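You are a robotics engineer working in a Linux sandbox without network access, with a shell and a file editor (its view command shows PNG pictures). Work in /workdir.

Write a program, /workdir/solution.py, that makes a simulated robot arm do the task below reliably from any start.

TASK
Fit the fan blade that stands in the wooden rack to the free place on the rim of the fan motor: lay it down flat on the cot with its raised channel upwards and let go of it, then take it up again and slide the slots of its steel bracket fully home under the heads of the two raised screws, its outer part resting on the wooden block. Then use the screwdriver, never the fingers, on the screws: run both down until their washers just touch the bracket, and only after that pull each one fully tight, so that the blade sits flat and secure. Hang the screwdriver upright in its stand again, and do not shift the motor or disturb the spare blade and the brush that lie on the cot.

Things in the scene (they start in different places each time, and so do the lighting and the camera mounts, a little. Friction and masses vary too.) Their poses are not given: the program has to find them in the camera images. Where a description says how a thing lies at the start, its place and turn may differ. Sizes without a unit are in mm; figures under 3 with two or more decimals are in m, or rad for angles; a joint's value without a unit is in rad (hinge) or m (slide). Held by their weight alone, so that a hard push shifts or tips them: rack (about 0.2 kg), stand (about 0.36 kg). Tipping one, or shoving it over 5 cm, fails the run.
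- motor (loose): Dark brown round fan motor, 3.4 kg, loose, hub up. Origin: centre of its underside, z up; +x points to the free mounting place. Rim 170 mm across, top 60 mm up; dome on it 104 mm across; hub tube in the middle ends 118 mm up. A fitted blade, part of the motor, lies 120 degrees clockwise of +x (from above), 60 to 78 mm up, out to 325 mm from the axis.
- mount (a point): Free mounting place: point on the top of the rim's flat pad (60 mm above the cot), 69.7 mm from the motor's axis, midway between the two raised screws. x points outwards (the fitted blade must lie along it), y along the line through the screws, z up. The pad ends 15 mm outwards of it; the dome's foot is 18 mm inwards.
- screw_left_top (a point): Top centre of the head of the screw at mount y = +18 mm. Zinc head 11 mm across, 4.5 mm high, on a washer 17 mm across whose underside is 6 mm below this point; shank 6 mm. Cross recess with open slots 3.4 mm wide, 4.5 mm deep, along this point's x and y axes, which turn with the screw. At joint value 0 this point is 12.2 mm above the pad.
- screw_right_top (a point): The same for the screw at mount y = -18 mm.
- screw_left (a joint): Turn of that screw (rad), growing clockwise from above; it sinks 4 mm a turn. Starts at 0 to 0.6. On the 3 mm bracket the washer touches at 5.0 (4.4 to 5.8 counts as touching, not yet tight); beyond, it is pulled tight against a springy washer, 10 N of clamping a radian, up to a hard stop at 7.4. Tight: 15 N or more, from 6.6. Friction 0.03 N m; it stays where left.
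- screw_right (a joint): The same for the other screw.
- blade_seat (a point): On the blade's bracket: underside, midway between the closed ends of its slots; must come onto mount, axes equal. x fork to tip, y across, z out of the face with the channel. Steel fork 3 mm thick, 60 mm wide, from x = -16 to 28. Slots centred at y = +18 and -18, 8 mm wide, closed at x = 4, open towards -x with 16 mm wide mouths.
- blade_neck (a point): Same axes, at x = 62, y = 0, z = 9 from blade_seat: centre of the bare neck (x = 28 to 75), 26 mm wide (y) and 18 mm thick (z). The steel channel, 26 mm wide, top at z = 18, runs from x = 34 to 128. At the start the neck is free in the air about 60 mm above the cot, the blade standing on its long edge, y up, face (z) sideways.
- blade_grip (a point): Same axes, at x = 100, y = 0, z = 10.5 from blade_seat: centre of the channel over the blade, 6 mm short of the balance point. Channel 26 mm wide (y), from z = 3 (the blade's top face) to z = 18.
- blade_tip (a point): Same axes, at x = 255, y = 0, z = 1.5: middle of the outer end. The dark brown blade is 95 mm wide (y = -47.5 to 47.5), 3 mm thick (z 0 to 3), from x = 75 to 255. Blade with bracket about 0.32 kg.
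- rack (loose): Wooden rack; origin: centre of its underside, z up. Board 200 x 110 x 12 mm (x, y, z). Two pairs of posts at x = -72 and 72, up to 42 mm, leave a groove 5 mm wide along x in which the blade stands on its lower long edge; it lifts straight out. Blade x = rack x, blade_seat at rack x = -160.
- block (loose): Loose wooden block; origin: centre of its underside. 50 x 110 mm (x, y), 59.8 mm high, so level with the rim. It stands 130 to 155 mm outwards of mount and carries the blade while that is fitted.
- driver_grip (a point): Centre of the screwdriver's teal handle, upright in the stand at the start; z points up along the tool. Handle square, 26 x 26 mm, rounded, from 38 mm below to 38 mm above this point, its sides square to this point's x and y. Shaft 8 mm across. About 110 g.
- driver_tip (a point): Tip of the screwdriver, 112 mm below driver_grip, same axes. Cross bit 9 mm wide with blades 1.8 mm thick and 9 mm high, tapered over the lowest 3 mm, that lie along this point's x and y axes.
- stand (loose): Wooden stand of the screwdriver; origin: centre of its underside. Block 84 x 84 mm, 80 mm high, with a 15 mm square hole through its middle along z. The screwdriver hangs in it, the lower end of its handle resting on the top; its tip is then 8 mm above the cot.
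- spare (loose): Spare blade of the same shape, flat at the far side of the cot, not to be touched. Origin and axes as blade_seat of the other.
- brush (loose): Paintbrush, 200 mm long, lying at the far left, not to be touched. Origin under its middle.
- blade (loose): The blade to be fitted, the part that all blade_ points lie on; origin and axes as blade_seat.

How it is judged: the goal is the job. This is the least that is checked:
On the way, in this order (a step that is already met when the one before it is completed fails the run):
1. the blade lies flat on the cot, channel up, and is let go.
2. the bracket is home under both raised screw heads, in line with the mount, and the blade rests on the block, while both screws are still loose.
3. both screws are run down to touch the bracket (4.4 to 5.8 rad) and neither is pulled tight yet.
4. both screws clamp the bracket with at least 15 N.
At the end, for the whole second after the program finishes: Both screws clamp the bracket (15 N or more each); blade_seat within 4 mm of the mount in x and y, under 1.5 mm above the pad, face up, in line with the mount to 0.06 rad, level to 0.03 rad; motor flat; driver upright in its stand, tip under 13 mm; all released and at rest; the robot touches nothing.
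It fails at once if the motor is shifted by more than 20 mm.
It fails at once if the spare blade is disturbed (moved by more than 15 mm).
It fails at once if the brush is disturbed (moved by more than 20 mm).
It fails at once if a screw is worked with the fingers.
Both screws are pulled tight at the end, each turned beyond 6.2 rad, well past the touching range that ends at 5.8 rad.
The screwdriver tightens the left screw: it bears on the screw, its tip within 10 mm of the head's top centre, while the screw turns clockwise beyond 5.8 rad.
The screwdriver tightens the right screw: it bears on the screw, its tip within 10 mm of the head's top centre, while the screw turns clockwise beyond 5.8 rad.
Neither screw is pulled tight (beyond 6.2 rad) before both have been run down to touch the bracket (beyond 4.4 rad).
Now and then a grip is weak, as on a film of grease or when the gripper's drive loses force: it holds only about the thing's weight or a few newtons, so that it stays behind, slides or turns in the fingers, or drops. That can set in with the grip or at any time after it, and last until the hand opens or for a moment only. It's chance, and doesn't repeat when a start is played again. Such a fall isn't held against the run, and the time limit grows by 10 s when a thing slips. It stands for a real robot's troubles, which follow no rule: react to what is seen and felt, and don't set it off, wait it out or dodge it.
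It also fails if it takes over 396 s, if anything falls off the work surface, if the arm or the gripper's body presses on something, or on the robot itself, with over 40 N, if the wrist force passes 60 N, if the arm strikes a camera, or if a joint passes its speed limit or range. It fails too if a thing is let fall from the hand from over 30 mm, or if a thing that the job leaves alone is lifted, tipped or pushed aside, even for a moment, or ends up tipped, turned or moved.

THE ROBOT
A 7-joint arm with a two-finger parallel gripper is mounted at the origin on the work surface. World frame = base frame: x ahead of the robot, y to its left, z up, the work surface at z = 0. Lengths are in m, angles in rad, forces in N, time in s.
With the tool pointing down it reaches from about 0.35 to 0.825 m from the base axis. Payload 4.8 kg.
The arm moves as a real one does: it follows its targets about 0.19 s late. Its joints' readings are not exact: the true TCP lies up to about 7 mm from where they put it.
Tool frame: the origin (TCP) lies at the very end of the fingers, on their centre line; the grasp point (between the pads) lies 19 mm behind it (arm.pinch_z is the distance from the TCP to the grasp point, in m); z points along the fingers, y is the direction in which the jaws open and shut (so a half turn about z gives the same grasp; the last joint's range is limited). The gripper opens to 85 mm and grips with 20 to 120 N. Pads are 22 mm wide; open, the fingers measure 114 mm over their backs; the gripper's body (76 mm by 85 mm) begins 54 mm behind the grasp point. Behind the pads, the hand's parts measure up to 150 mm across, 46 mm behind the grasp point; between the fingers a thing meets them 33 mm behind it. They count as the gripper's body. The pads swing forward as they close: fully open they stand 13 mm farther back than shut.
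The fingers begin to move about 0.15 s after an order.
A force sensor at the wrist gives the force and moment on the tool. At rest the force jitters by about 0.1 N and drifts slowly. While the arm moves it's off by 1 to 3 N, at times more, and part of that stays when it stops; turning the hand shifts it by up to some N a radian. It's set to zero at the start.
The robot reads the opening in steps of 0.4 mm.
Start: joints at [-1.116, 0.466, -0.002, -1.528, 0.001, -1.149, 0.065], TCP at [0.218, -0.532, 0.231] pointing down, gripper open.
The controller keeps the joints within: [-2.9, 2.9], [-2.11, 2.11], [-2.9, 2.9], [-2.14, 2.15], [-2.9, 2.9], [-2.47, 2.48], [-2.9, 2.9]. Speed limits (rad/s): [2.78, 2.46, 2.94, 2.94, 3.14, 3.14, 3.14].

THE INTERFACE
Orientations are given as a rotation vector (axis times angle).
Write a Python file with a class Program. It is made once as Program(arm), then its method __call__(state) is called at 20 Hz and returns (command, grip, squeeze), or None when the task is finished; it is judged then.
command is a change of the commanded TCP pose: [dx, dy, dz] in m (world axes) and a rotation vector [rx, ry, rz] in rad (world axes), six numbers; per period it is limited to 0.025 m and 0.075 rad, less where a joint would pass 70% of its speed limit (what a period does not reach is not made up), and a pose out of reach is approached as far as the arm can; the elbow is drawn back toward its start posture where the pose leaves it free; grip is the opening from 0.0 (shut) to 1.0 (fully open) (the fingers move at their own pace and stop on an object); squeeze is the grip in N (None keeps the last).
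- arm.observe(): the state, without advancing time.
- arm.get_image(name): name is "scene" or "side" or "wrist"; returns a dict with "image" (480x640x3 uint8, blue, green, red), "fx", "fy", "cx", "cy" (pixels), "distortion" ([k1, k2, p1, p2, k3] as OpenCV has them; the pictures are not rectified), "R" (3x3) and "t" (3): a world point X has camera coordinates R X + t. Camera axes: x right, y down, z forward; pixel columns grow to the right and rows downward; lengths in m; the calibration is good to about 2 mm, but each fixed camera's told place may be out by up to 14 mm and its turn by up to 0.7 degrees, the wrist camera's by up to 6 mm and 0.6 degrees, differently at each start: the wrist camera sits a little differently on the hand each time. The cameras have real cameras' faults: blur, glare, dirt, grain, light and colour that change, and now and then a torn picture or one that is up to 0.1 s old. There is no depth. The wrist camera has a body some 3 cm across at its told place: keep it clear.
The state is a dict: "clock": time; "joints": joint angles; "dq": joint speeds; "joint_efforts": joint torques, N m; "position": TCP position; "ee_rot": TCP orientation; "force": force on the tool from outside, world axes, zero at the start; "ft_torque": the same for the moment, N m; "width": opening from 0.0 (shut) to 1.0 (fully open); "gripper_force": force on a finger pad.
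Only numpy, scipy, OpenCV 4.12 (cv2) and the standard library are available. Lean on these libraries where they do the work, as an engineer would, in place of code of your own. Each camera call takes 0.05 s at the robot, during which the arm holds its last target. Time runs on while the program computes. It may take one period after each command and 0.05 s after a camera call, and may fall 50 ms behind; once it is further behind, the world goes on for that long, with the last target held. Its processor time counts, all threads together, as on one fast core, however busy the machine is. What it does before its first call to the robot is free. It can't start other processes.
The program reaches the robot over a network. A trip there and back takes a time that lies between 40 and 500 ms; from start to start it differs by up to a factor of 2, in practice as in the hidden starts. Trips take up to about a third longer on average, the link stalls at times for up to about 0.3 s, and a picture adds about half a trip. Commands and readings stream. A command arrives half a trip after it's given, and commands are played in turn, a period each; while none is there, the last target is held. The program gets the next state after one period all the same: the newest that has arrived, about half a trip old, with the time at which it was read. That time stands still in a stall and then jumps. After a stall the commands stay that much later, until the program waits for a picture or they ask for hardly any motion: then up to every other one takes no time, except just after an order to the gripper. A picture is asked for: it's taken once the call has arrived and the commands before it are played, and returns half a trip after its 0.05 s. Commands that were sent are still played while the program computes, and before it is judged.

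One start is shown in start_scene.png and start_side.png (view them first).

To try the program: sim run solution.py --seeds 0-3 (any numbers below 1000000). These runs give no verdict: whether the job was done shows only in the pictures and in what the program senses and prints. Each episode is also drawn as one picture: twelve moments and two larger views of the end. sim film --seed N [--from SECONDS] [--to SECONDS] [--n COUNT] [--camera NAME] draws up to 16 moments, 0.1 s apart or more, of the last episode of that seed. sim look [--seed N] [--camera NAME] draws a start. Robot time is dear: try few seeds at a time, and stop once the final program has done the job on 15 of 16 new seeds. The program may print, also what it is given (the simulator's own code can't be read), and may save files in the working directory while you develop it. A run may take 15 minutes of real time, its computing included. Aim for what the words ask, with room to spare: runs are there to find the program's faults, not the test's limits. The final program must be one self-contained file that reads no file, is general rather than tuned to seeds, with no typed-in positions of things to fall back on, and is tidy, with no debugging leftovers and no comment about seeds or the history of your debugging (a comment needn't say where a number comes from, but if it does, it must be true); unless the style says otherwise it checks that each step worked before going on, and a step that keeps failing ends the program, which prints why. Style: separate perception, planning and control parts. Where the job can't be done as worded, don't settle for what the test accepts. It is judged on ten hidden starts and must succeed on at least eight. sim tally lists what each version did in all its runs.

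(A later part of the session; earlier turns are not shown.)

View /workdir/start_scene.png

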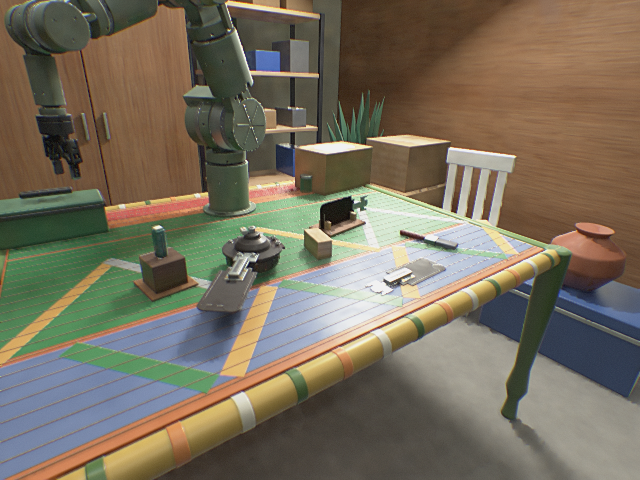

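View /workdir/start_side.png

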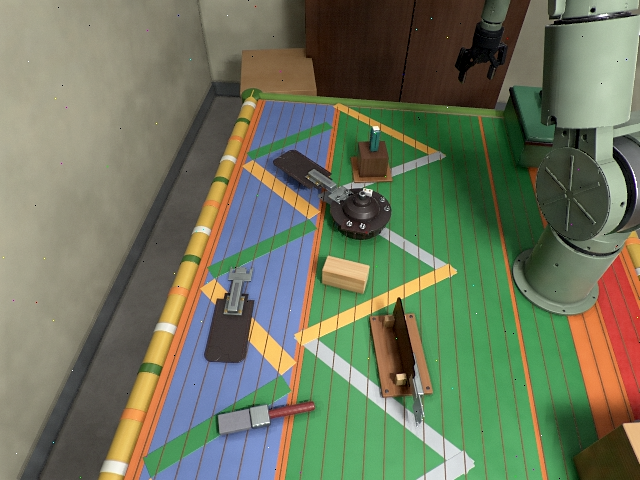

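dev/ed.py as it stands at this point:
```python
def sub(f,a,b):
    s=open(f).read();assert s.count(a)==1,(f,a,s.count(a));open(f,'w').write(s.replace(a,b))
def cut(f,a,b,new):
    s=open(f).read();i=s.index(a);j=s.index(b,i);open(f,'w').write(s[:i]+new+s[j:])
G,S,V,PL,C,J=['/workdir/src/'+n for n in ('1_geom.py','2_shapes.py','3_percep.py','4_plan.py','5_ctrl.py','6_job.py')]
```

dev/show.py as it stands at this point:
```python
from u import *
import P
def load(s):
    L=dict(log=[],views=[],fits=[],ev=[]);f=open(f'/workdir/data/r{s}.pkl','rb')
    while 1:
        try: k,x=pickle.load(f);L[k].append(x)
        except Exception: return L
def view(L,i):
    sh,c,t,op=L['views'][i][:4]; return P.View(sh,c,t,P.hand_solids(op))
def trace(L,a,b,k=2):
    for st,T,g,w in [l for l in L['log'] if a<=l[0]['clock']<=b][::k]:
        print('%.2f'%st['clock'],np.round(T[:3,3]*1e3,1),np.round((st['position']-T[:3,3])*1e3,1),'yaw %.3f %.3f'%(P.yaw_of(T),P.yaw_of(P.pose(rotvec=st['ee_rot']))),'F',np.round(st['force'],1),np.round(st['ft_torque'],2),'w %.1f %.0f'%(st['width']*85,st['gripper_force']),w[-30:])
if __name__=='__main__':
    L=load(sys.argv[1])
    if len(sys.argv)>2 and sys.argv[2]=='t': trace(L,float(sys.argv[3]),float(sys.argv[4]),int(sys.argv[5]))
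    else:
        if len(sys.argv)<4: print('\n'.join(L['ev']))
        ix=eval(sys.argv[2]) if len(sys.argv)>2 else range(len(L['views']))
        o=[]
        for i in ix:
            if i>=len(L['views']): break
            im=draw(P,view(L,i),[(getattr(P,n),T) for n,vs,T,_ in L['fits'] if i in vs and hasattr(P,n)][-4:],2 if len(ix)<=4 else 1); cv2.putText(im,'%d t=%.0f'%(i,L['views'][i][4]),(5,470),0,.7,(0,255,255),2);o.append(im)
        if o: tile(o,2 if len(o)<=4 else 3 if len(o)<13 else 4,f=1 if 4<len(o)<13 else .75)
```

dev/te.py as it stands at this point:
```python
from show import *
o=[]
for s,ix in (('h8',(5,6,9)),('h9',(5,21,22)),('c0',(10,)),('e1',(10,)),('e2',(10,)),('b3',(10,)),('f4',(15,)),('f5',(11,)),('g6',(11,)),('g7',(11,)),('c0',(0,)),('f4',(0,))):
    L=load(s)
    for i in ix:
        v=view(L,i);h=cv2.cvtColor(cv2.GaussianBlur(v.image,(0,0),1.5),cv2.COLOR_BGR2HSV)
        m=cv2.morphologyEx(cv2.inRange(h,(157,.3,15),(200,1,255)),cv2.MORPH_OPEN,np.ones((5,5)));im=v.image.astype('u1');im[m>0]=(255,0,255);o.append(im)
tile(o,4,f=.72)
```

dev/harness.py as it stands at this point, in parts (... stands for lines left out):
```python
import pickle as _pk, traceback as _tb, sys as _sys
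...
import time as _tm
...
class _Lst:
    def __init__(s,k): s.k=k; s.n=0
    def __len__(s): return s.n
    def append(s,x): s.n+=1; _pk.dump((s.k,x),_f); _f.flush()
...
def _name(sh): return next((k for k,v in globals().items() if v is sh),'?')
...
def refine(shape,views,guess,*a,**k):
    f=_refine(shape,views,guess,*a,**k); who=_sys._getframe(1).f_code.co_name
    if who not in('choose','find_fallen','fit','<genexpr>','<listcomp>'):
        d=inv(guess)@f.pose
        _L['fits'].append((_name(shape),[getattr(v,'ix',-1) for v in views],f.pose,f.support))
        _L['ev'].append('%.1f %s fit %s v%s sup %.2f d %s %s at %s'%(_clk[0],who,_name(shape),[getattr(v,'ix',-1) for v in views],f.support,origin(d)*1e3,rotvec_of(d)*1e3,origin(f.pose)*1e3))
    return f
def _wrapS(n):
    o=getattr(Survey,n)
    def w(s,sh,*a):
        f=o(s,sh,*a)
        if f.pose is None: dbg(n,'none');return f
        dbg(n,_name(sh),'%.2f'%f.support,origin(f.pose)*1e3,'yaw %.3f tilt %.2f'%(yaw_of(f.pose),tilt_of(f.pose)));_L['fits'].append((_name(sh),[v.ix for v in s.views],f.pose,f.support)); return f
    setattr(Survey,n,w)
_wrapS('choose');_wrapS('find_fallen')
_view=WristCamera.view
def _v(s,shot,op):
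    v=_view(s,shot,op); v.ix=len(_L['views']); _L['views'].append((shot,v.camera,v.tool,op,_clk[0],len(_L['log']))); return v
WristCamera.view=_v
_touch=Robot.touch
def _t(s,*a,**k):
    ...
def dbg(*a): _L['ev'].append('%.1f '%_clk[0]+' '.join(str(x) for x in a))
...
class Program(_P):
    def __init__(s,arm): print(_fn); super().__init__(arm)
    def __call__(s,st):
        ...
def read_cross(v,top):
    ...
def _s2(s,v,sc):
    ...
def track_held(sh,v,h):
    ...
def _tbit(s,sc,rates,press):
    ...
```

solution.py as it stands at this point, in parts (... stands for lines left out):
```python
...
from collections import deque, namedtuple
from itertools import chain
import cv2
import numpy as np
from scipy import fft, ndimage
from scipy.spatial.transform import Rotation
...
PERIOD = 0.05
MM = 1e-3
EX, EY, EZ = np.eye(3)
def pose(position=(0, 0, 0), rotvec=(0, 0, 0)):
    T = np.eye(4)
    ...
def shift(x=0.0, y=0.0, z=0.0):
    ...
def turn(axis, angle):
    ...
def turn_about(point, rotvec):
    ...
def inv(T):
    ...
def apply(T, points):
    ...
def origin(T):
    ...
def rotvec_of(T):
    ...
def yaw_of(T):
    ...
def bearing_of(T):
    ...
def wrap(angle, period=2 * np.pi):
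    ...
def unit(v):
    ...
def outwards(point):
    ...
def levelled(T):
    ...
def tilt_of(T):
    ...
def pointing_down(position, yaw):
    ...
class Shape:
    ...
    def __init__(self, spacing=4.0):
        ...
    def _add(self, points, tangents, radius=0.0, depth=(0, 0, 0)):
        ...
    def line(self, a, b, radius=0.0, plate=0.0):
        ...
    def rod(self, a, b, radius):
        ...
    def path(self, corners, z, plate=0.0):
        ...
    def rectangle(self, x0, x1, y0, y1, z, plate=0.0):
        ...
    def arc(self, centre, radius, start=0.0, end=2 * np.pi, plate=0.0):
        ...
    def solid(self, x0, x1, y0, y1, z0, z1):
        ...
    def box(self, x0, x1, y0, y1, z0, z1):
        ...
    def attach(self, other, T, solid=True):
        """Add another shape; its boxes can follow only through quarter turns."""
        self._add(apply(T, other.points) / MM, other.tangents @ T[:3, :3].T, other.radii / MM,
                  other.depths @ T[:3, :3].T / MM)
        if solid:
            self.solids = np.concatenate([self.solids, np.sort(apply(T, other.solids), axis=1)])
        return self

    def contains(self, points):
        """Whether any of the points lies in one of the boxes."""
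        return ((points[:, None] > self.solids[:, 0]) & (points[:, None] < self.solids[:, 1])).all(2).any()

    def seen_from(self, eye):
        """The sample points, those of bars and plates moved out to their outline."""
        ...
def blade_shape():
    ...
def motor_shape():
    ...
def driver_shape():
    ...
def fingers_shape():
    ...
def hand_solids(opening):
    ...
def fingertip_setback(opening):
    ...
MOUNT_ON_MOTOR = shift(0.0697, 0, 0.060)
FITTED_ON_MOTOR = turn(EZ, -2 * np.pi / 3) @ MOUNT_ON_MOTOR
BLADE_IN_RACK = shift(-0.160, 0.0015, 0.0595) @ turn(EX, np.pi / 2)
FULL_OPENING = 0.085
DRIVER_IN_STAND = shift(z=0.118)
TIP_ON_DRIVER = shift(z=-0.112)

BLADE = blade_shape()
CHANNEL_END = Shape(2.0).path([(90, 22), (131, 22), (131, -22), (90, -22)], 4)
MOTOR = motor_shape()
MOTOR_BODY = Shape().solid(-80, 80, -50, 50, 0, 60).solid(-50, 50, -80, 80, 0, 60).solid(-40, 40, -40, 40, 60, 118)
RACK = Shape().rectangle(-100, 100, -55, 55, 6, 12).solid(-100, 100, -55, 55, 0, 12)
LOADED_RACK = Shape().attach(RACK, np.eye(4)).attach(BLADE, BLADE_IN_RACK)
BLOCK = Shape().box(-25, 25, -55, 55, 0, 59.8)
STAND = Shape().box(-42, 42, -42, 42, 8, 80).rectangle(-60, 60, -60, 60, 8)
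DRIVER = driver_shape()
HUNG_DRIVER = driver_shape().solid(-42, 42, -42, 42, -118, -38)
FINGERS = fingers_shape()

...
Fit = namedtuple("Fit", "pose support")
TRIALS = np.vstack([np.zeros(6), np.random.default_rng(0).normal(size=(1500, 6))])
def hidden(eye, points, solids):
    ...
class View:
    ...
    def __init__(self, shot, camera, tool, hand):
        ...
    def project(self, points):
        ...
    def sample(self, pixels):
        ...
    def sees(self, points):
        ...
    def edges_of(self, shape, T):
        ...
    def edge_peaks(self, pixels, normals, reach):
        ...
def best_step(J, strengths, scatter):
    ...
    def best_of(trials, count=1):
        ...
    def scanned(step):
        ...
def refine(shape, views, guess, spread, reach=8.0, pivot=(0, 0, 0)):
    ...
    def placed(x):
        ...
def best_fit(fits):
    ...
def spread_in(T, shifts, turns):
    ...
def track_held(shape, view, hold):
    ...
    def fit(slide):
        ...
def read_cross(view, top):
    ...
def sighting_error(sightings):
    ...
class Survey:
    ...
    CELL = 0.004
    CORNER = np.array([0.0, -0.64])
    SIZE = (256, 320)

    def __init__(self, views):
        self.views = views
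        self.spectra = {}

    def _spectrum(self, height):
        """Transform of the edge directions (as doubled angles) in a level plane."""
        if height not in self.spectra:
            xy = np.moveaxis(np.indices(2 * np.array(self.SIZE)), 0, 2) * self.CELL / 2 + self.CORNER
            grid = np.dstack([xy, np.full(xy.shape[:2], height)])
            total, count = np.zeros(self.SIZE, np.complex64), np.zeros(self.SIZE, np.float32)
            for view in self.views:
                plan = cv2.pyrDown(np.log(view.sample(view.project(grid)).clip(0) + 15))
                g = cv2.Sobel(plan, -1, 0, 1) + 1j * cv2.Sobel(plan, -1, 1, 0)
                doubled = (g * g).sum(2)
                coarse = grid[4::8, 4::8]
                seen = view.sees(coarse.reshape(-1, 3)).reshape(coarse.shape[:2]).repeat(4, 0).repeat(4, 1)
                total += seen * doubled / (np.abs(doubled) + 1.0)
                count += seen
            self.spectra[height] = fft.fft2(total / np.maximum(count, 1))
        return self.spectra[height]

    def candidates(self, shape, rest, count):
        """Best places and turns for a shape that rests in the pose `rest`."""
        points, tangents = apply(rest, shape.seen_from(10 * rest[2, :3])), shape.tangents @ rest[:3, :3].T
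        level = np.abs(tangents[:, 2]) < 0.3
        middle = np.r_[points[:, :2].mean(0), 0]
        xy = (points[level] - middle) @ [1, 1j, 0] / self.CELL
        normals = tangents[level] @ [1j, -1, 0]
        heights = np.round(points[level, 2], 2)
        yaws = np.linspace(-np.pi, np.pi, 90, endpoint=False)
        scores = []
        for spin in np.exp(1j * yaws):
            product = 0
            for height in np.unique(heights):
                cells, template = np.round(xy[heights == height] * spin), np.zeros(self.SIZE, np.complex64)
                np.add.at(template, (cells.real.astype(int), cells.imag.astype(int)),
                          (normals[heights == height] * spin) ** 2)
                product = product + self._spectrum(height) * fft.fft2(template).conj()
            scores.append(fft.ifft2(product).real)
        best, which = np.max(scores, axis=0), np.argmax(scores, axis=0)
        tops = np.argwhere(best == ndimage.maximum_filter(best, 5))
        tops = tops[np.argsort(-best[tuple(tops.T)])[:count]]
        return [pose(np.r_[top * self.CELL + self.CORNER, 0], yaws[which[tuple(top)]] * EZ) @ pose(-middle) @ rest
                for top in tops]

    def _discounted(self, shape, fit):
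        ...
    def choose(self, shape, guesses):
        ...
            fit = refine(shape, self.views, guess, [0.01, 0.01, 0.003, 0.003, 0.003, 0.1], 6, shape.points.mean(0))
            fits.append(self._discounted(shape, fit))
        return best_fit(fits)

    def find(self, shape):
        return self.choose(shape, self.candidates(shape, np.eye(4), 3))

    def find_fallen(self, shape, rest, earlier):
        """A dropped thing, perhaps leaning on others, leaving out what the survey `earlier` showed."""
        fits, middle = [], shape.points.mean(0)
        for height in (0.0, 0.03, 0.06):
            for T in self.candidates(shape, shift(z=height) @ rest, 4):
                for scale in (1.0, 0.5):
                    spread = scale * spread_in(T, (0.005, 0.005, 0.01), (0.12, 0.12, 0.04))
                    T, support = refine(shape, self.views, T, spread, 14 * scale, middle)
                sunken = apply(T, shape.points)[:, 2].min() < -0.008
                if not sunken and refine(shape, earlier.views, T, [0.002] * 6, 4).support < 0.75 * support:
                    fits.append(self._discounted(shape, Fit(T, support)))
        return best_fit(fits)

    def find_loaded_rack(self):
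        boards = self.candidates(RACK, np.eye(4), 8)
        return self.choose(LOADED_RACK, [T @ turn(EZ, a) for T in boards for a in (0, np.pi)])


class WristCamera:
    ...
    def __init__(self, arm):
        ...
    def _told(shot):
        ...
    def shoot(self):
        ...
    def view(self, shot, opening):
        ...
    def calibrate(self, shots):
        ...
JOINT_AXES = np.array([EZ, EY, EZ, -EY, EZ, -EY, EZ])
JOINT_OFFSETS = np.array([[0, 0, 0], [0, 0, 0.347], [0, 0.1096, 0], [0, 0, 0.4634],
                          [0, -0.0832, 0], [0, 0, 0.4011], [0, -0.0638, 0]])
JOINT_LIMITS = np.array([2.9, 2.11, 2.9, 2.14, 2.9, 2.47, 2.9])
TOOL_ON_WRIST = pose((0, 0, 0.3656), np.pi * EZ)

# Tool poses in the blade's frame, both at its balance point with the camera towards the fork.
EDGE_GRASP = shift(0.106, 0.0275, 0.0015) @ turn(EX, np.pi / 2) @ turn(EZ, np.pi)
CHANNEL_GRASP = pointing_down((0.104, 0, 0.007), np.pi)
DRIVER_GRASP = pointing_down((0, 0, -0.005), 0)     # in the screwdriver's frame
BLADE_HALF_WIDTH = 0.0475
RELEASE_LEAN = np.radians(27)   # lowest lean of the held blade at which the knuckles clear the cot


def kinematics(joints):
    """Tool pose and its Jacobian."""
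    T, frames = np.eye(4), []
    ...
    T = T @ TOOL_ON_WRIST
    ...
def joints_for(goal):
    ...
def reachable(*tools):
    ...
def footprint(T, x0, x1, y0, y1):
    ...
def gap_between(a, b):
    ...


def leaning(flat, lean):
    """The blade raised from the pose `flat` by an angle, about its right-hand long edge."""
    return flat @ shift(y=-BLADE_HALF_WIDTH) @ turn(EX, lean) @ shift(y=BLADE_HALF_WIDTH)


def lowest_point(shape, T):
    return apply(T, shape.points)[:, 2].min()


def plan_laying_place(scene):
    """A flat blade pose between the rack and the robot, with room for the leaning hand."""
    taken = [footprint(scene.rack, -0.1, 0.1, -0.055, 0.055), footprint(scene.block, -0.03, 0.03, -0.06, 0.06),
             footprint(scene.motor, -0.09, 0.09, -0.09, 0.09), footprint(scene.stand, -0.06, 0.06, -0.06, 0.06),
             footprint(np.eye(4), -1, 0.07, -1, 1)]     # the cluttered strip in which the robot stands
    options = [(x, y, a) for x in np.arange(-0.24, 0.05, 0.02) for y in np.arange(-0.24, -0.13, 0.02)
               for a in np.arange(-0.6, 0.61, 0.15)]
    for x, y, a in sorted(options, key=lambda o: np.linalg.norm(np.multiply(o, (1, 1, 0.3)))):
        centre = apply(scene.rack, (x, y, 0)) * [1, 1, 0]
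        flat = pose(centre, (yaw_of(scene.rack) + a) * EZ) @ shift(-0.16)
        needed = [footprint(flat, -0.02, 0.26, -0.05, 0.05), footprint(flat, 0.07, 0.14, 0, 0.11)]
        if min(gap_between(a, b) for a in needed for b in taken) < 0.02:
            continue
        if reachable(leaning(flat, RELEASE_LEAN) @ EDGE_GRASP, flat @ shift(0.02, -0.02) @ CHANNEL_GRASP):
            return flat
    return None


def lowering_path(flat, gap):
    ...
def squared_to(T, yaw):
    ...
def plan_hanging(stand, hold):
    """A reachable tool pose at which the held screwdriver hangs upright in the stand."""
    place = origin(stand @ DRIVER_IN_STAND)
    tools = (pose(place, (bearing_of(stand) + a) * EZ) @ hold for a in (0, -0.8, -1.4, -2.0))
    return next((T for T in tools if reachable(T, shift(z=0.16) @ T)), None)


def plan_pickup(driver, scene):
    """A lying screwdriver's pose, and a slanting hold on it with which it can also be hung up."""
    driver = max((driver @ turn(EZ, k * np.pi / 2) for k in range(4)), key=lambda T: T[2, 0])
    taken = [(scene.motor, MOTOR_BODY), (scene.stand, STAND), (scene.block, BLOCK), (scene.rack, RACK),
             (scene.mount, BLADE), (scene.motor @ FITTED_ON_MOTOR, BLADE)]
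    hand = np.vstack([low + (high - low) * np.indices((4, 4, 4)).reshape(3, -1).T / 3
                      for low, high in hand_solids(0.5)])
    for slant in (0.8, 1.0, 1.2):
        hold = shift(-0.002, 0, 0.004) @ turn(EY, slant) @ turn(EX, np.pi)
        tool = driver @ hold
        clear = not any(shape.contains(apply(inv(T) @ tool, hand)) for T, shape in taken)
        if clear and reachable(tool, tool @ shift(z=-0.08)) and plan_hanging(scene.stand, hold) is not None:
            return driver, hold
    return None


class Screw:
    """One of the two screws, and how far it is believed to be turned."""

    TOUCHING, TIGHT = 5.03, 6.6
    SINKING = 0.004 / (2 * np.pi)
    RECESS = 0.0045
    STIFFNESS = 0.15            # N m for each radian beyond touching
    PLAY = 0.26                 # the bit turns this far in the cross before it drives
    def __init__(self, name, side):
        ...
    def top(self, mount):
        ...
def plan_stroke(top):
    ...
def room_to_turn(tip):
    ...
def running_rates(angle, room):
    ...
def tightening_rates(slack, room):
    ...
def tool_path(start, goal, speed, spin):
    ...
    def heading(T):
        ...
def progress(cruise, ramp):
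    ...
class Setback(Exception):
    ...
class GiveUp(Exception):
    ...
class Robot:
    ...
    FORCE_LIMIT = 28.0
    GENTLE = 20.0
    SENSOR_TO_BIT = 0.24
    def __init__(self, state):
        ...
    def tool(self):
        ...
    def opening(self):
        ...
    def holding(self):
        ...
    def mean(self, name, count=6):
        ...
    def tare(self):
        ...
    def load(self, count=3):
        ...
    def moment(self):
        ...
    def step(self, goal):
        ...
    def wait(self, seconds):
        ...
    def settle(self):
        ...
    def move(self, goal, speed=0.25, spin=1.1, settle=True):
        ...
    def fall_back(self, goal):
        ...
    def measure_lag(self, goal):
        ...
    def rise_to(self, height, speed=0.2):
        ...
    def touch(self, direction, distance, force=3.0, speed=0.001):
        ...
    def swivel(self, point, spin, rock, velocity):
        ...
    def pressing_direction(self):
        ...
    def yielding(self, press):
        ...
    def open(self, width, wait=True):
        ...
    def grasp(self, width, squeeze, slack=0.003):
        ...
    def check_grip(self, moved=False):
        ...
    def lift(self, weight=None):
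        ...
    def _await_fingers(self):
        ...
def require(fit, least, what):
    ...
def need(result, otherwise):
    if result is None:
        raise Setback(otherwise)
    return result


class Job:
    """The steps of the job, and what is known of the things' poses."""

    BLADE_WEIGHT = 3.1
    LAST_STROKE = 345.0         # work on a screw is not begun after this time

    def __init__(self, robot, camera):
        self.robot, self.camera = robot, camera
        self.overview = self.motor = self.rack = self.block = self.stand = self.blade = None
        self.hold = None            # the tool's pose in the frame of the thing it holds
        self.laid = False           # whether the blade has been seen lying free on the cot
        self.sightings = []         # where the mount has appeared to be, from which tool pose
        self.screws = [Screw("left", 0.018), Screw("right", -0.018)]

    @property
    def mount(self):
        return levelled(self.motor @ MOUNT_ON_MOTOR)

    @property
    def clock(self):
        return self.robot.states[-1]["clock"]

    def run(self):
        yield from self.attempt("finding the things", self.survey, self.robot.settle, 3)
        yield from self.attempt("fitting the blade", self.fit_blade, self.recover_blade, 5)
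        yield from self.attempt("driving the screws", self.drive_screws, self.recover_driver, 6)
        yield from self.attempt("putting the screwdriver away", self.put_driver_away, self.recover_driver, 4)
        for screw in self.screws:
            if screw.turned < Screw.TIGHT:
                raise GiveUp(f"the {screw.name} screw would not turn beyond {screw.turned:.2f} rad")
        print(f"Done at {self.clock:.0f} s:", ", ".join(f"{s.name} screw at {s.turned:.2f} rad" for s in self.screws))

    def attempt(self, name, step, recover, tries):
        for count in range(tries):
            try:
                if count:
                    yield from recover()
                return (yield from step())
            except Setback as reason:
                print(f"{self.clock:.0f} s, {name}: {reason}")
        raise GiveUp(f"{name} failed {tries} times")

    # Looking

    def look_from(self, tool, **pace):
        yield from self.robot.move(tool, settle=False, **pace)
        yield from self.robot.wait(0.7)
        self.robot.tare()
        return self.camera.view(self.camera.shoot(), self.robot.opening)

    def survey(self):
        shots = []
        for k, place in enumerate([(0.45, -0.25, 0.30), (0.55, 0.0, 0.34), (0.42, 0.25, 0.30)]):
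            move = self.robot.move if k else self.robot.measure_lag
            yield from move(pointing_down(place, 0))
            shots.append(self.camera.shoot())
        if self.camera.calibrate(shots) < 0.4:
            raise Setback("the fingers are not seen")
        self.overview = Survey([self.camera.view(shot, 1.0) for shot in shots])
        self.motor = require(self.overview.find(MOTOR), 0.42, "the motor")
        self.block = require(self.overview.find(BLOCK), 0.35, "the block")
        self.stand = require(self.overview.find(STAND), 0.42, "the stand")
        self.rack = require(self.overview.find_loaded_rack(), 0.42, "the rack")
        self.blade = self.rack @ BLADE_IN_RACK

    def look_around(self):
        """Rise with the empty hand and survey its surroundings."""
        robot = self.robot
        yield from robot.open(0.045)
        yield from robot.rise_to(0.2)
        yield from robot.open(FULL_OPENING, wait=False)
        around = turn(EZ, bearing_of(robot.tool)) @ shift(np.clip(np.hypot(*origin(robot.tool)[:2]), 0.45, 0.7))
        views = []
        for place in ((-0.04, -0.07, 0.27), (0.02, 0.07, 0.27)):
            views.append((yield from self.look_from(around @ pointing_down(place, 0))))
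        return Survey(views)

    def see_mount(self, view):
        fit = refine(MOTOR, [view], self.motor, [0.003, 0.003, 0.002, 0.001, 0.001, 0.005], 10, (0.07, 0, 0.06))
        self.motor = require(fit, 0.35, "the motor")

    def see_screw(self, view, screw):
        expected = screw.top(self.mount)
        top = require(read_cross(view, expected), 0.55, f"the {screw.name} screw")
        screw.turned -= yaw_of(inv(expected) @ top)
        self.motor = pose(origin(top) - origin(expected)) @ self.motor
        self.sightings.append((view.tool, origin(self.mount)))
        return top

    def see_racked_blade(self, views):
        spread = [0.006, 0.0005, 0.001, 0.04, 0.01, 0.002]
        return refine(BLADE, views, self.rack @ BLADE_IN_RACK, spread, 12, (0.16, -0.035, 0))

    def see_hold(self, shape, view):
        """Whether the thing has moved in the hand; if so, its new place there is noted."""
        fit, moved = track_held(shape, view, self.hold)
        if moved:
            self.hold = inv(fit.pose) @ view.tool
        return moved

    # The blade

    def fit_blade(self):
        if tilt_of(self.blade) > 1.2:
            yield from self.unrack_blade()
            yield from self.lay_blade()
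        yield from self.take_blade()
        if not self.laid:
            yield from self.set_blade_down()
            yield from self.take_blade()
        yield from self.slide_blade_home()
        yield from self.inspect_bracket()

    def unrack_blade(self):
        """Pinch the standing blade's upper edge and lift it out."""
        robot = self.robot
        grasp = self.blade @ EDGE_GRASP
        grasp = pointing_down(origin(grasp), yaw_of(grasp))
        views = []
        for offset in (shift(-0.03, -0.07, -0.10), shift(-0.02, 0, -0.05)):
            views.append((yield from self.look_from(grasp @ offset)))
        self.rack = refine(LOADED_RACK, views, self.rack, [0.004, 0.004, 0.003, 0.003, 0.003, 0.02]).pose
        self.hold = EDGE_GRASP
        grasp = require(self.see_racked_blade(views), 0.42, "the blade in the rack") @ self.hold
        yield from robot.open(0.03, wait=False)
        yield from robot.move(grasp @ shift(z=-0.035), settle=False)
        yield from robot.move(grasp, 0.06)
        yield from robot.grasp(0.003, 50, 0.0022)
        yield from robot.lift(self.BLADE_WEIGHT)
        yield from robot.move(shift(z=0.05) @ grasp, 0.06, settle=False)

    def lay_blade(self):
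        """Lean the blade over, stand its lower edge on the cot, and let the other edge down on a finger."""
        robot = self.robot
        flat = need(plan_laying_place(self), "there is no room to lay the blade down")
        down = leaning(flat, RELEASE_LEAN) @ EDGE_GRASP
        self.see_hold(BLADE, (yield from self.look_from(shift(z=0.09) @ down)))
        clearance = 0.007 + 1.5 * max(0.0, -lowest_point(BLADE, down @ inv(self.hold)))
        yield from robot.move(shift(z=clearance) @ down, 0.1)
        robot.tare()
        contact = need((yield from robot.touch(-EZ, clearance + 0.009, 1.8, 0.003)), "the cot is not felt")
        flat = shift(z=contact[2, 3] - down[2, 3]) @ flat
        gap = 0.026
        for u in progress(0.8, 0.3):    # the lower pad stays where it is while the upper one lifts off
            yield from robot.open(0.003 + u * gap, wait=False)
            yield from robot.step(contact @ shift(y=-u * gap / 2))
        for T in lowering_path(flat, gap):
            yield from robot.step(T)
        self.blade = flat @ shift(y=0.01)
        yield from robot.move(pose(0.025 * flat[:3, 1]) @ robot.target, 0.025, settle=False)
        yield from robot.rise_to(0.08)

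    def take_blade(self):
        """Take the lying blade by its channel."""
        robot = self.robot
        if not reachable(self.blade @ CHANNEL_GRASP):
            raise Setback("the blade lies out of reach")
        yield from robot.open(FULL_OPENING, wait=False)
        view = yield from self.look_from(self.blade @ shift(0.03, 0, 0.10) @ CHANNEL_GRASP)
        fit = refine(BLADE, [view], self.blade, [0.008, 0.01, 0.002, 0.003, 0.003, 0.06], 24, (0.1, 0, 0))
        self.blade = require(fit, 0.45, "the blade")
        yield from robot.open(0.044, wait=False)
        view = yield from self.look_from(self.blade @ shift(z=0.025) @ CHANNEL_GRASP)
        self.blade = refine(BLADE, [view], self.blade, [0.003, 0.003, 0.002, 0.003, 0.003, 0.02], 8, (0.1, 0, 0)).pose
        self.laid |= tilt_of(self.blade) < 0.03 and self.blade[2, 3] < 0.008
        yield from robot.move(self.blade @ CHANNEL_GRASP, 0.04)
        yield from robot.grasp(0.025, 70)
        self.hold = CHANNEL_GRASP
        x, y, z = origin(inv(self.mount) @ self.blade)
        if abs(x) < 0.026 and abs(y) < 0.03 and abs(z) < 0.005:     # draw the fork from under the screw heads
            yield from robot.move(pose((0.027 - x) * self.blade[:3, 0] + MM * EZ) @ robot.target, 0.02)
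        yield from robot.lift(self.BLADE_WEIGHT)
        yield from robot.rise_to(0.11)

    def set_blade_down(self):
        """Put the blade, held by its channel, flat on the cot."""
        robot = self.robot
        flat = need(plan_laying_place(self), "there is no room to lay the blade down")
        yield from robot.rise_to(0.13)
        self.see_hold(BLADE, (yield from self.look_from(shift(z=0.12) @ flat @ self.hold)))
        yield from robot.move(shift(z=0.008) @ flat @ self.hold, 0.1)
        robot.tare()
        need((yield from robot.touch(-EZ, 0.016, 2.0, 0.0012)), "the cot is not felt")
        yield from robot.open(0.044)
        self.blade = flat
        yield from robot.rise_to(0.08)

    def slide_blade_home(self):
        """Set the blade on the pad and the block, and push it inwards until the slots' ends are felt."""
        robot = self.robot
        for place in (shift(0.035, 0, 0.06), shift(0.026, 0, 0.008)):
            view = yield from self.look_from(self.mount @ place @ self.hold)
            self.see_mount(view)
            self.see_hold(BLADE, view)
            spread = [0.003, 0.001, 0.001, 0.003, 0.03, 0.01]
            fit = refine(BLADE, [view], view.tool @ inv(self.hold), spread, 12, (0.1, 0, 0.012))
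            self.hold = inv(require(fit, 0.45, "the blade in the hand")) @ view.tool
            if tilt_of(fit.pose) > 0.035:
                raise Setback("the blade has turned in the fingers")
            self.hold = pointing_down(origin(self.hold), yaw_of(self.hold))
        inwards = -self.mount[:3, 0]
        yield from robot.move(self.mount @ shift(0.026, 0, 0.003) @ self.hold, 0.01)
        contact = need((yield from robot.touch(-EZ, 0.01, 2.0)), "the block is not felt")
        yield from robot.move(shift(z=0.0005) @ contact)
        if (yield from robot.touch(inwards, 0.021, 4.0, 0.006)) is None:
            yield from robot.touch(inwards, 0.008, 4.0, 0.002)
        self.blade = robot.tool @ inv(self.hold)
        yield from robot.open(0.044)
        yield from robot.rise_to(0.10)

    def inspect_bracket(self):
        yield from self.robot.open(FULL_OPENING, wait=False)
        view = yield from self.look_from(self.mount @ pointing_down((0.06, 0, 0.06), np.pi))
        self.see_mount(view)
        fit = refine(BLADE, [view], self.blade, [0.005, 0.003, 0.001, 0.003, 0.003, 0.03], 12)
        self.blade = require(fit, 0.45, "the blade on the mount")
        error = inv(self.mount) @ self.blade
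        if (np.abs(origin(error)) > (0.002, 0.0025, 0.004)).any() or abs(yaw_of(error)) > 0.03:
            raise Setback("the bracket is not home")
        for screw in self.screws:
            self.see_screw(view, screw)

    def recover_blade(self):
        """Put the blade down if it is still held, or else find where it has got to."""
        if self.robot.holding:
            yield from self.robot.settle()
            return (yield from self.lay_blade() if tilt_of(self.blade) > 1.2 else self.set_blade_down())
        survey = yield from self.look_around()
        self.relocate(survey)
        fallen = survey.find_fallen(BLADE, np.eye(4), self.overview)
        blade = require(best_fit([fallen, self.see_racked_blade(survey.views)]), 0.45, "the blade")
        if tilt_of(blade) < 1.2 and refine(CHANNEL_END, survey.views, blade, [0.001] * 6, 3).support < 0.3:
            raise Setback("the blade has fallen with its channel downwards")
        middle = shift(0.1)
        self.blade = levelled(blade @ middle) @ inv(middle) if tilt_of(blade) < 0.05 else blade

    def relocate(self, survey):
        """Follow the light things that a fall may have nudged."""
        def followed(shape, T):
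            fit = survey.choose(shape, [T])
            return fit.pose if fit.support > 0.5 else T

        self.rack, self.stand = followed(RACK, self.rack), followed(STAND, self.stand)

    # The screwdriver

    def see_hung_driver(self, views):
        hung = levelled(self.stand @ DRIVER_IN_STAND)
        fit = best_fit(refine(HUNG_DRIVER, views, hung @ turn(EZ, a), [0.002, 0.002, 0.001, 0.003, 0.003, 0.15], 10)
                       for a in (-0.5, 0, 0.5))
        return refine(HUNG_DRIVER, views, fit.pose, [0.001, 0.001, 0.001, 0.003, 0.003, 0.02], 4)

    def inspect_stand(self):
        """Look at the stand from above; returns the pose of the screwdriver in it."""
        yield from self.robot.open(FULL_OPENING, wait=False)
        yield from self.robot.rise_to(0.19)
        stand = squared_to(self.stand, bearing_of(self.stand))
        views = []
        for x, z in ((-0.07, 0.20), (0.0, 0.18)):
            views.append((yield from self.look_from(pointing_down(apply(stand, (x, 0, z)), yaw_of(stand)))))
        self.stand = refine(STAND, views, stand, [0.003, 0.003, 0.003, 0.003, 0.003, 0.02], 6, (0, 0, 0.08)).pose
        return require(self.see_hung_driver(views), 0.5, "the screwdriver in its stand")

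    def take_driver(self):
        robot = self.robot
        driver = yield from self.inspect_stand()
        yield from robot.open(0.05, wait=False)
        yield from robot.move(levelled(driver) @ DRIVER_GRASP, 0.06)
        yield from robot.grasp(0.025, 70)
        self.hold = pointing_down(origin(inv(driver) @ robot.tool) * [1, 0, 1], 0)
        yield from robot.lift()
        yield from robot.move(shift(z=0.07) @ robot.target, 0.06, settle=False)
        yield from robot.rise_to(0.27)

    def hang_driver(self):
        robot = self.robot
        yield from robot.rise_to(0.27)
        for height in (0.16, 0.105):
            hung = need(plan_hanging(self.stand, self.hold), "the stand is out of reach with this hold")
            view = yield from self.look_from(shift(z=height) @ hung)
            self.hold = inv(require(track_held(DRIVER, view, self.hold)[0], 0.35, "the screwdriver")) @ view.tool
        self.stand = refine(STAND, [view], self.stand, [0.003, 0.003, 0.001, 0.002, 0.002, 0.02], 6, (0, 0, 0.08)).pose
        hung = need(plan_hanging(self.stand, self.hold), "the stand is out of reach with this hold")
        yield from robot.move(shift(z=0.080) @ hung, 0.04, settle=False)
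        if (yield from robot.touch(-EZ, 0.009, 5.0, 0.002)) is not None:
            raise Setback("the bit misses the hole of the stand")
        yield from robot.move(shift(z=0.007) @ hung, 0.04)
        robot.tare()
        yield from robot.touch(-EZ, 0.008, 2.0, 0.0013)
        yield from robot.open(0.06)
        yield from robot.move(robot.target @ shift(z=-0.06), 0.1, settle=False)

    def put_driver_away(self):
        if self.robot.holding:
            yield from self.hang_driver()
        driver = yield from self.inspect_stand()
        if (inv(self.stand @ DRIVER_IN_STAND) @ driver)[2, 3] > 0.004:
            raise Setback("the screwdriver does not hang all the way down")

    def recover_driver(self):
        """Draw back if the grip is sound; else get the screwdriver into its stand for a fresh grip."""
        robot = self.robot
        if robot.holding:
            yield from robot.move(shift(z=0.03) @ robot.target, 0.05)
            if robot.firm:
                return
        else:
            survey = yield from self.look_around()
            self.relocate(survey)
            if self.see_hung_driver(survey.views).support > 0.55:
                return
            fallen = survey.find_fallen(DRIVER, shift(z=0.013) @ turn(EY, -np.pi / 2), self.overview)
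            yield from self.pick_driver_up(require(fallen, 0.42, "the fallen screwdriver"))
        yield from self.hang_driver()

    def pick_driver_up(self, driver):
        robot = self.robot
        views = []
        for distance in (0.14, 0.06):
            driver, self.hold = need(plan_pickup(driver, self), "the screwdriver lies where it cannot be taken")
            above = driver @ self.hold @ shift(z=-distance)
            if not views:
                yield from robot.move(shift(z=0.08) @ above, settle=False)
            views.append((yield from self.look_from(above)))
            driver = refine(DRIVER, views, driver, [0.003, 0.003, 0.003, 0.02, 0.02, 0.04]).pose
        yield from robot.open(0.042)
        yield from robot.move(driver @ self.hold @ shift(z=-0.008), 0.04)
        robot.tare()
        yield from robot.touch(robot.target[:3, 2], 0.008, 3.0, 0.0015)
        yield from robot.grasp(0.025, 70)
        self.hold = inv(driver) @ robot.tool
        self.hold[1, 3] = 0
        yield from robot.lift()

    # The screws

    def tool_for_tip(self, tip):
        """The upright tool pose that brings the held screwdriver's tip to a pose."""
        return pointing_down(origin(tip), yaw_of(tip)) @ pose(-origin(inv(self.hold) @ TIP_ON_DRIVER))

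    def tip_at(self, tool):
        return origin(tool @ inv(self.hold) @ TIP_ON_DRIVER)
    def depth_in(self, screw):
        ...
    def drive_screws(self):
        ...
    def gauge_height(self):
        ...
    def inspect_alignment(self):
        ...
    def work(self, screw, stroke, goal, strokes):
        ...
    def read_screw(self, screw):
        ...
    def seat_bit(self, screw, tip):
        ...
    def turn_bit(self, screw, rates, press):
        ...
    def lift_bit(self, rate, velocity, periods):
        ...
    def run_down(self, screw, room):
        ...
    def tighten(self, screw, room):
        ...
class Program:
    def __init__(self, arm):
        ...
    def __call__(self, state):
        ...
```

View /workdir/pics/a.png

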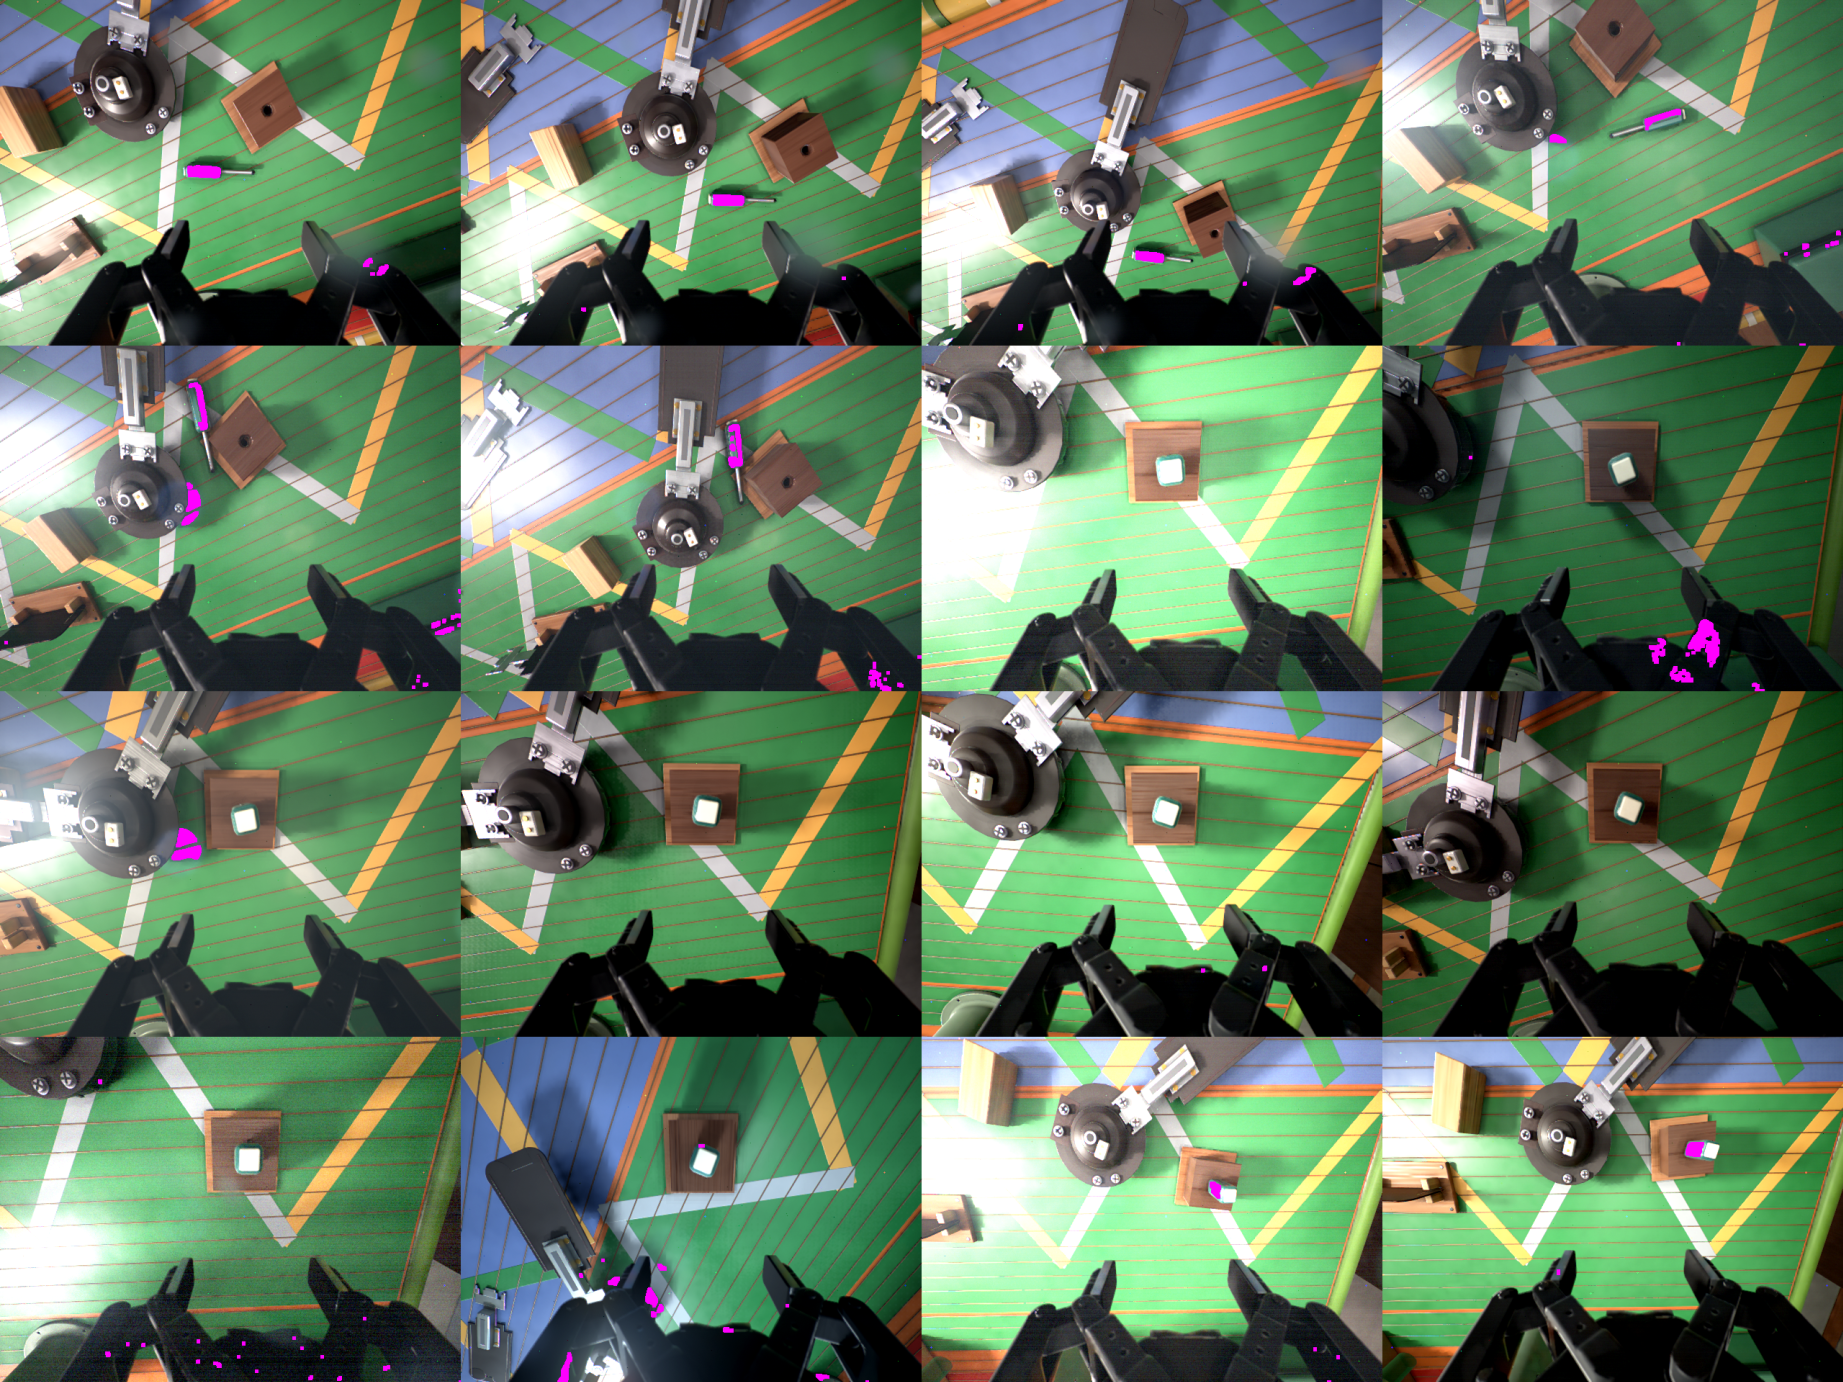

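```bash
cd /workdir && python3 - <<'E'
import sys;sys.path.insert(0,'dev')
from ed import *
sub(V,'''            xy = np.moveaxis(np.indices(2 * np.array(self.SIZE)), 0, 2) * self.CELL / 2 + self.CORNER
            grid = np.dstack([xy, np.full(xy.shape[:2], height)])
''','''            grid = self._grid(height, 2)
''')
sub(V,"    def _spectrum(",'''    def _grid(self, height, fineness=1):
        xy = np.moveaxis(np.indices(fineness * np.array(self.SIZE)), 0, 2) * self.CELL / fineness + self.CORNER
        return np.dstack([xy, np.full(xy.shape[:2], height)])

    def _spectrum(''')
cut(V,"    def candidates(","        level = ",'''    def candidates(self, shape, count, lift=0.0):
        """Best places and turns for an upright shape whose origin is `lift` above the cot."""
        points, tangents = shape.points + lift * EZ, shape.tangents
''')
sub(V,"@ pose(-middle) @ rest\n","@ pose(lift * EZ - middle)\n")
sub(V,"self.candidates(shape, np.eye(4), 3)","self.candidates(shape, 3)")
sub(V,"self.candidates(RACK, np.eye(4), 8)","self.candidates(RACK, 8)")
cut(V,"    def find_fallen(","    def find_loaded_rack",'''    def _lying(self, shape, guesses):
        """Fits of a dropped thing, which may lean on others but cannot be inside the cot."""
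        for T in guesses:
            for scale in (1.0, 0.5):
                spread = scale * spread_in(T, (0.005, 0.005, 0.01), (0.12, 0.12, 0.06))
                T, support = refine(shape, self.views, T, spread, 14 * scale, shape.points.mean(0))
            if shape.lowest(T) > -0.008:
                yield self._discounted(shape, Fit(T, support))

    def find_lying_blade(self, earlier):
        """The best blade among those that the survey `earlier` did not yet show."""
        guesses = [T for lift in (0.0, 0.03, 0.06) for T in self.candidates(BLADE, 4, lift)]
        return best_fit(fit for fit in self._lying(BLADE, guesses)
                        if refine(BLADE, earlier.views, fit.pose, [0.004] * 6, 6).support < 0.75 * fit.support)

    def find_lying_driver(self):
        """Start from the patch, at whatever height, where all views show the handle's teal."""
        def patch(height):
            grid = self._grid(height)
            hues = [cv2.cvtColor(view.sample(view.project(grid)), cv2.COLOR_BGR2HSV) for view in self.views]
            teal = np.all([cv2.inRange(hue, (155, 0.25, 15), (200, 1, 255)) for hue in hues], axis=0)
            density = ndimage.gaussian_filter(teal * 1.0, 3)
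            centre = grid[np.unravel_index(density.argmax(), density.shape)]
            points = grid[teal & (np.linalg.norm(grid - centre, axis=2) < 0.06)]
            return points[np.all([view.sees(points) for view in self.views], axis=0)]

        points = max(map(patch, np.arange(0.02, 0.11, 0.012)), key=len)
        if len(points) < 20:
            return Fit(None, 0.0)
        dx, dy = cv2.fitLine(points[:, :2].astype(np.float32), cv2.DIST_L2, 0, 0.01, 0.01)[:2, 0]
        guesses = [pose(points.mean(0) - 0.007 * EZ, (np.arctan2(dy, dx) + a) * EZ) @ turn(EY, pitch - np.pi / 2)
                   for a in (0, np.pi) for pitch in (-0.3, 0, 0.3)]
        return best_fit(self._lying(DRIVER, guesses))

''')
sub(S,"    def contains(",'''    def lowest(self, T):
        return apply(T, self.points)[:, 2].min()

    def contains(''')
cut(PL,"def lowest_point","def plan_laying_place","")
sub(J,"lowest_point(BLADE, down @ inv(self.hold))","BLADE.lowest(down @ inv(self.hold))")
cut(PL,"def plan_pickup","class Screw",'''def side_up(driver):
    """The lying screwdriver's pose, of the four that look alike, whose x axis points up."""
    return max((driver @ turn(EZ, k * np.pi / 2) for k in range(4)), key=lambda T: T[2, 0])


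def plan_pickup(driver, scene):
    """A hold on the lying screwdriver for which the hand has room, slanting if it can be."""
    taken = [(scene.motor, MOTOR_BODY), (scene.stand, STAND), (scene.block, BLOCK), (scene.rack, RACK),
             (scene.mount, BLADE), (scene.motor @ FITTED_ON_MOTOR, BLADE)]
    lattice = np.indices((4, 4, 20)).reshape(3, -1).T / (3, 3, 19)
    hand = np.vstack([low + (high - low) * lattice for low, high in hand_solids(0.45)])
    for hold in (SLANT_GRASP, CROSS_GRASP, CROSS_GRASP @ turn(EZ, np.pi)):
        tool = driver @ hold
        clear = not any(shape.contains(apply(inv(T) @ tool, hand)) for T, shape in taken)
        if clear and reachable(tool, shift(z=0.15) @ tool):
            return hold
    return None


def plan_regrasp_place(scene, hold):
    """A lying pose on free cot where the screwdriver can be let go of and taken at a slant."""
    flat = plan_laying_place(scene)
    places = (flat @ pose((x, 0, 0.013), a * EZ) @ turn(EY, -np.pi / 2)
              for x in (0.16, 0.1) for a in (0, -0.5, 0.5, np.pi) if flat is not None)
    return next((T for T in places if reachable(T @ hold, T @ SLANT_GRASP)), None)


''')
sub(PL,"DRIVER_GRASP = pointing_down((0, 0, -0.005), 0)     # in the screwdriver's frame\n",'''# Tool poses in the screwdriver's frame; it can be hung up with the first two.
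DRIVER_GRASP = pointing_down((0, 0, -0.005), 0)
SLANT_GRASP = shift(-0.002, 0, 0.004) @ turn(EY, 0.8) @ turn(EX, np.pi)
CROSS_GRASP = shift(-0.005, 0, -0.01) @ turn(EY, np.pi / 2) @ turn(EX, np.pi)
''')
cut(J,"    def pick_driver_up","    # The screws",'''    def pick_driver_up(self, driver):
        """Take the lying screwdriver at a slant, first moving it to free cot if need be."""
        robot = self.robot
        hold = need(plan_pickup(driver, self), "the screwdriver lies where it cannot be taken")
        views = []
        for above in (shift(z=0.15) @ driver @ hold, shift(z=0.08) @ driver @ hold @ shift(z=-0.02)):
            views.append((yield from self.look_from(above)))
        driver = require(refine(DRIVER, views, driver, [0.004] * 3 + [0.03] * 3, 10), 0.45, "the fallen screwdriver")
        driver[2, 3] = max(driver[2, 3], 0.012)
        yield from robot.open(0.038)
        yield from robot.move(driver @ hold, 0.05)
        if hold is not SLANT_GRASP:
            place = need(plan_regrasp_place(self, hold), "there is no room to lay the screwdriver down")
            yield from self.grasp_driver(hold)
            yield from robot.rise_to(0.16)
            yield from robot.move(shift(z=0.15) @ place @ hold, settle=False)
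            yield from robot.move(shift(z=0.005) @ place @ hold, 0.1)
            yield from robot.open(0.045)
            yield from robot.move(place @ SLANT_GRASP)
        yield from self.grasp_driver(SLANT_GRASP)

''')
sub(J,'''        yield from robot.grasp(0.025, 70)
        self.hold = pointing_down(origin(inv(driver) @ robot.tool) * [1, 0, 1], 0)
        yield from robot.lift()
''','''        yield from self.grasp_driver(pointing_down(origin(inv(driver) @ robot.tool) * [1, 0, 1], 0))
''')
sub(J,"    def take_driver(",'''    def grasp_driver(self, hold):
        self.hold = hold
        yield from self.robot.grasp(0.025, 70)
        yield from self.robot.lift()

    def take_driver(''')
cut(J,"            self.relocate(survey)\n            if self.see_hung","        yield from self.hang_driver()\n\n    def pick",'''            self.stand = survey.follow(STAND, self.stand)
            if self.see_hung_driver(survey.views).support > 0.5:
                return
            yield from self.pick_driver_up(side_up(require(survey.find_lying_driver(), 0.4, "the fallen screwdriver")))
''')
cut(J,"    def relocate(","    # The screwdriver","")
sub(J,'''        self.relocate(survey)
        fallen = survey.find_fallen(BLADE, np.eye(4), self.overview)
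        blade = require(best_fit([fallen, self.see_racked_blade(survey.views)]), 0.45, "the blade")''','''        self.rack = survey.follow(RACK, self.rack)
        fits = [survey.find_lying_blade(self.overview), self.see_racked_blade(survey.views)]
        blade = require(best_fit(fits), 0.5, "the blade")''')
sub(V,"    def _lying(",'''    def follow(self, shape, T):
        """The pose of a thing that may have been nudged from T, if it is well in view."""
        fit = self.choose(shape, [T])
        return fit.pose if fit.support > 0.65 else T

    def _lying(''')
sub(J,"((-0.04, -0.07, 0.27), (0.02, 0.07, 0.27))","((-0.06, -0.07, 0.27), (-0.02, 0.07, 0.27))")
H='/workdir/dev/harness.py'
sub(H,"'find_fallen','fit'","'_lying','fit'")
sub(H,'''    def w(s,sh,*a):
        f=o(s,sh,*a)''','''    def w(s,*a):
        f=o(s,*a);sh=DRIVER if 'driver' in n else BLADE if 'blade' in n else a[0]''')
sub(H,"_wrapS('find_fallen')","_wrapS('find_lying_blade');_wrapS('find_lying_driver')")
E
cat src/[1-9]*.py > dev/P.py; cd dev; cat > te.py <<'E'
from show import *
import time,types
for s,ixs in (('h8',((5,6),(9,10),(11,12),(17,18))),('h9',((5,6),(7,8),(9,10),(13,14),(21,22)))):
    L=load(s);F={n:T for n,v,T,_ in L['fits'][:4]};sc=types.SimpleNamespace(motor=F['MOTOR'],stand=F['STAND'],block=F['BLOCK'],rack=F['LOADED_RACK'],mount=F['MOTOR']@P.MOUNT_ON_MOTOR)
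    for ix in ixs:
        t=time.time();f=P.Survey([view(L,i) for i in ix]).find_lying_driver();t=time.time()-t
        if f.pose is None: print(s,ix,None);continue
        h=P.plan_pickup(P.side_up(f.pose),sc);print(s,ix,'%.2f'%f.support,f.pose[:3,3],f.pose[:3,2],'%.1fs'%t,None if h is None else (h[:3,2],P.plan_regrasp_place(sc,h) is not None),P.plan_hanging(sc.stand,P.SLANT_GRASP) is not None)
L=load('c1');ov=P.Survey([view(L,i) for i in range(3)])
for ix in ((7,8),(11,12)):
    S=P.Survey([view(L,i) for i in ix]);f=S.find_lying_blade(ov);print(f.support,f.pose[:3,3],[P.refine(P.CHANNEL_END,S.views,f.pose@P.shift(x),[.001]*6,3).support for x in (0,.06,.09)])
E
python3 te.py
```

```text
h8 (5, 6) 0.54 [ 0.3907 -0.1663  0.014 ] [-0.5629 -0.8168 -0.1264] 1.1s (array([-1., -0., -0.]), True) True
h8 (9, 10) 0.53 [ 0.3988 -0.1698  0.0064] [0.5411 0.8408 0.0118] 1.0s None True
h8 (11, 12) None
h8 (17, 18) None
h9 (5, 6) 0.63 [ 0.3505 -0.346   0.0255] [-0.206  -0.9437 -0.259 ] 1.3s (array([-0.7174, -0.    , -0.6967]), True) True
h9 (7, 8) 0.63 [ 0.3537 -0.3492  0.0099] [-0.1522 -0.988  -0.025 ] 1.3s (array([-0.7174, -0.    , -0.6967]), True) True
h9 (9, 10) 0.58 [ 0.3522 -0.3516  0.0076] [ 0.2745  0.9604 -0.0481] 1.3s (array([-1., -0., -0.]), True) True
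h9 (13, 14) 0.62 [ 0.3535 -0.3475  0.0147] [-0.1782 -0.9833 -0.037 ] 1.3s (array([-0.7174, -0.    , -0.6967]), True) True
h9 (21, 22) 0.65 [ 0.5921 -0.2689  0.0147] [ 0.9745 -0.2238  0.0151] 1.3s None True
0.768341814560674 [ 0.3357  0.4754 -0.0025] [np.float64(0.8615077636609931), np.float64(0.27586036071154635), np.float64(0.252594951714809)]
0.7506644060070563 [ 0.3365  0.4763 -0.0001] [np.float64(0.9066043441268637), np.float64(0.3025147841972192), np.float64(0.30748715598867704)]
```

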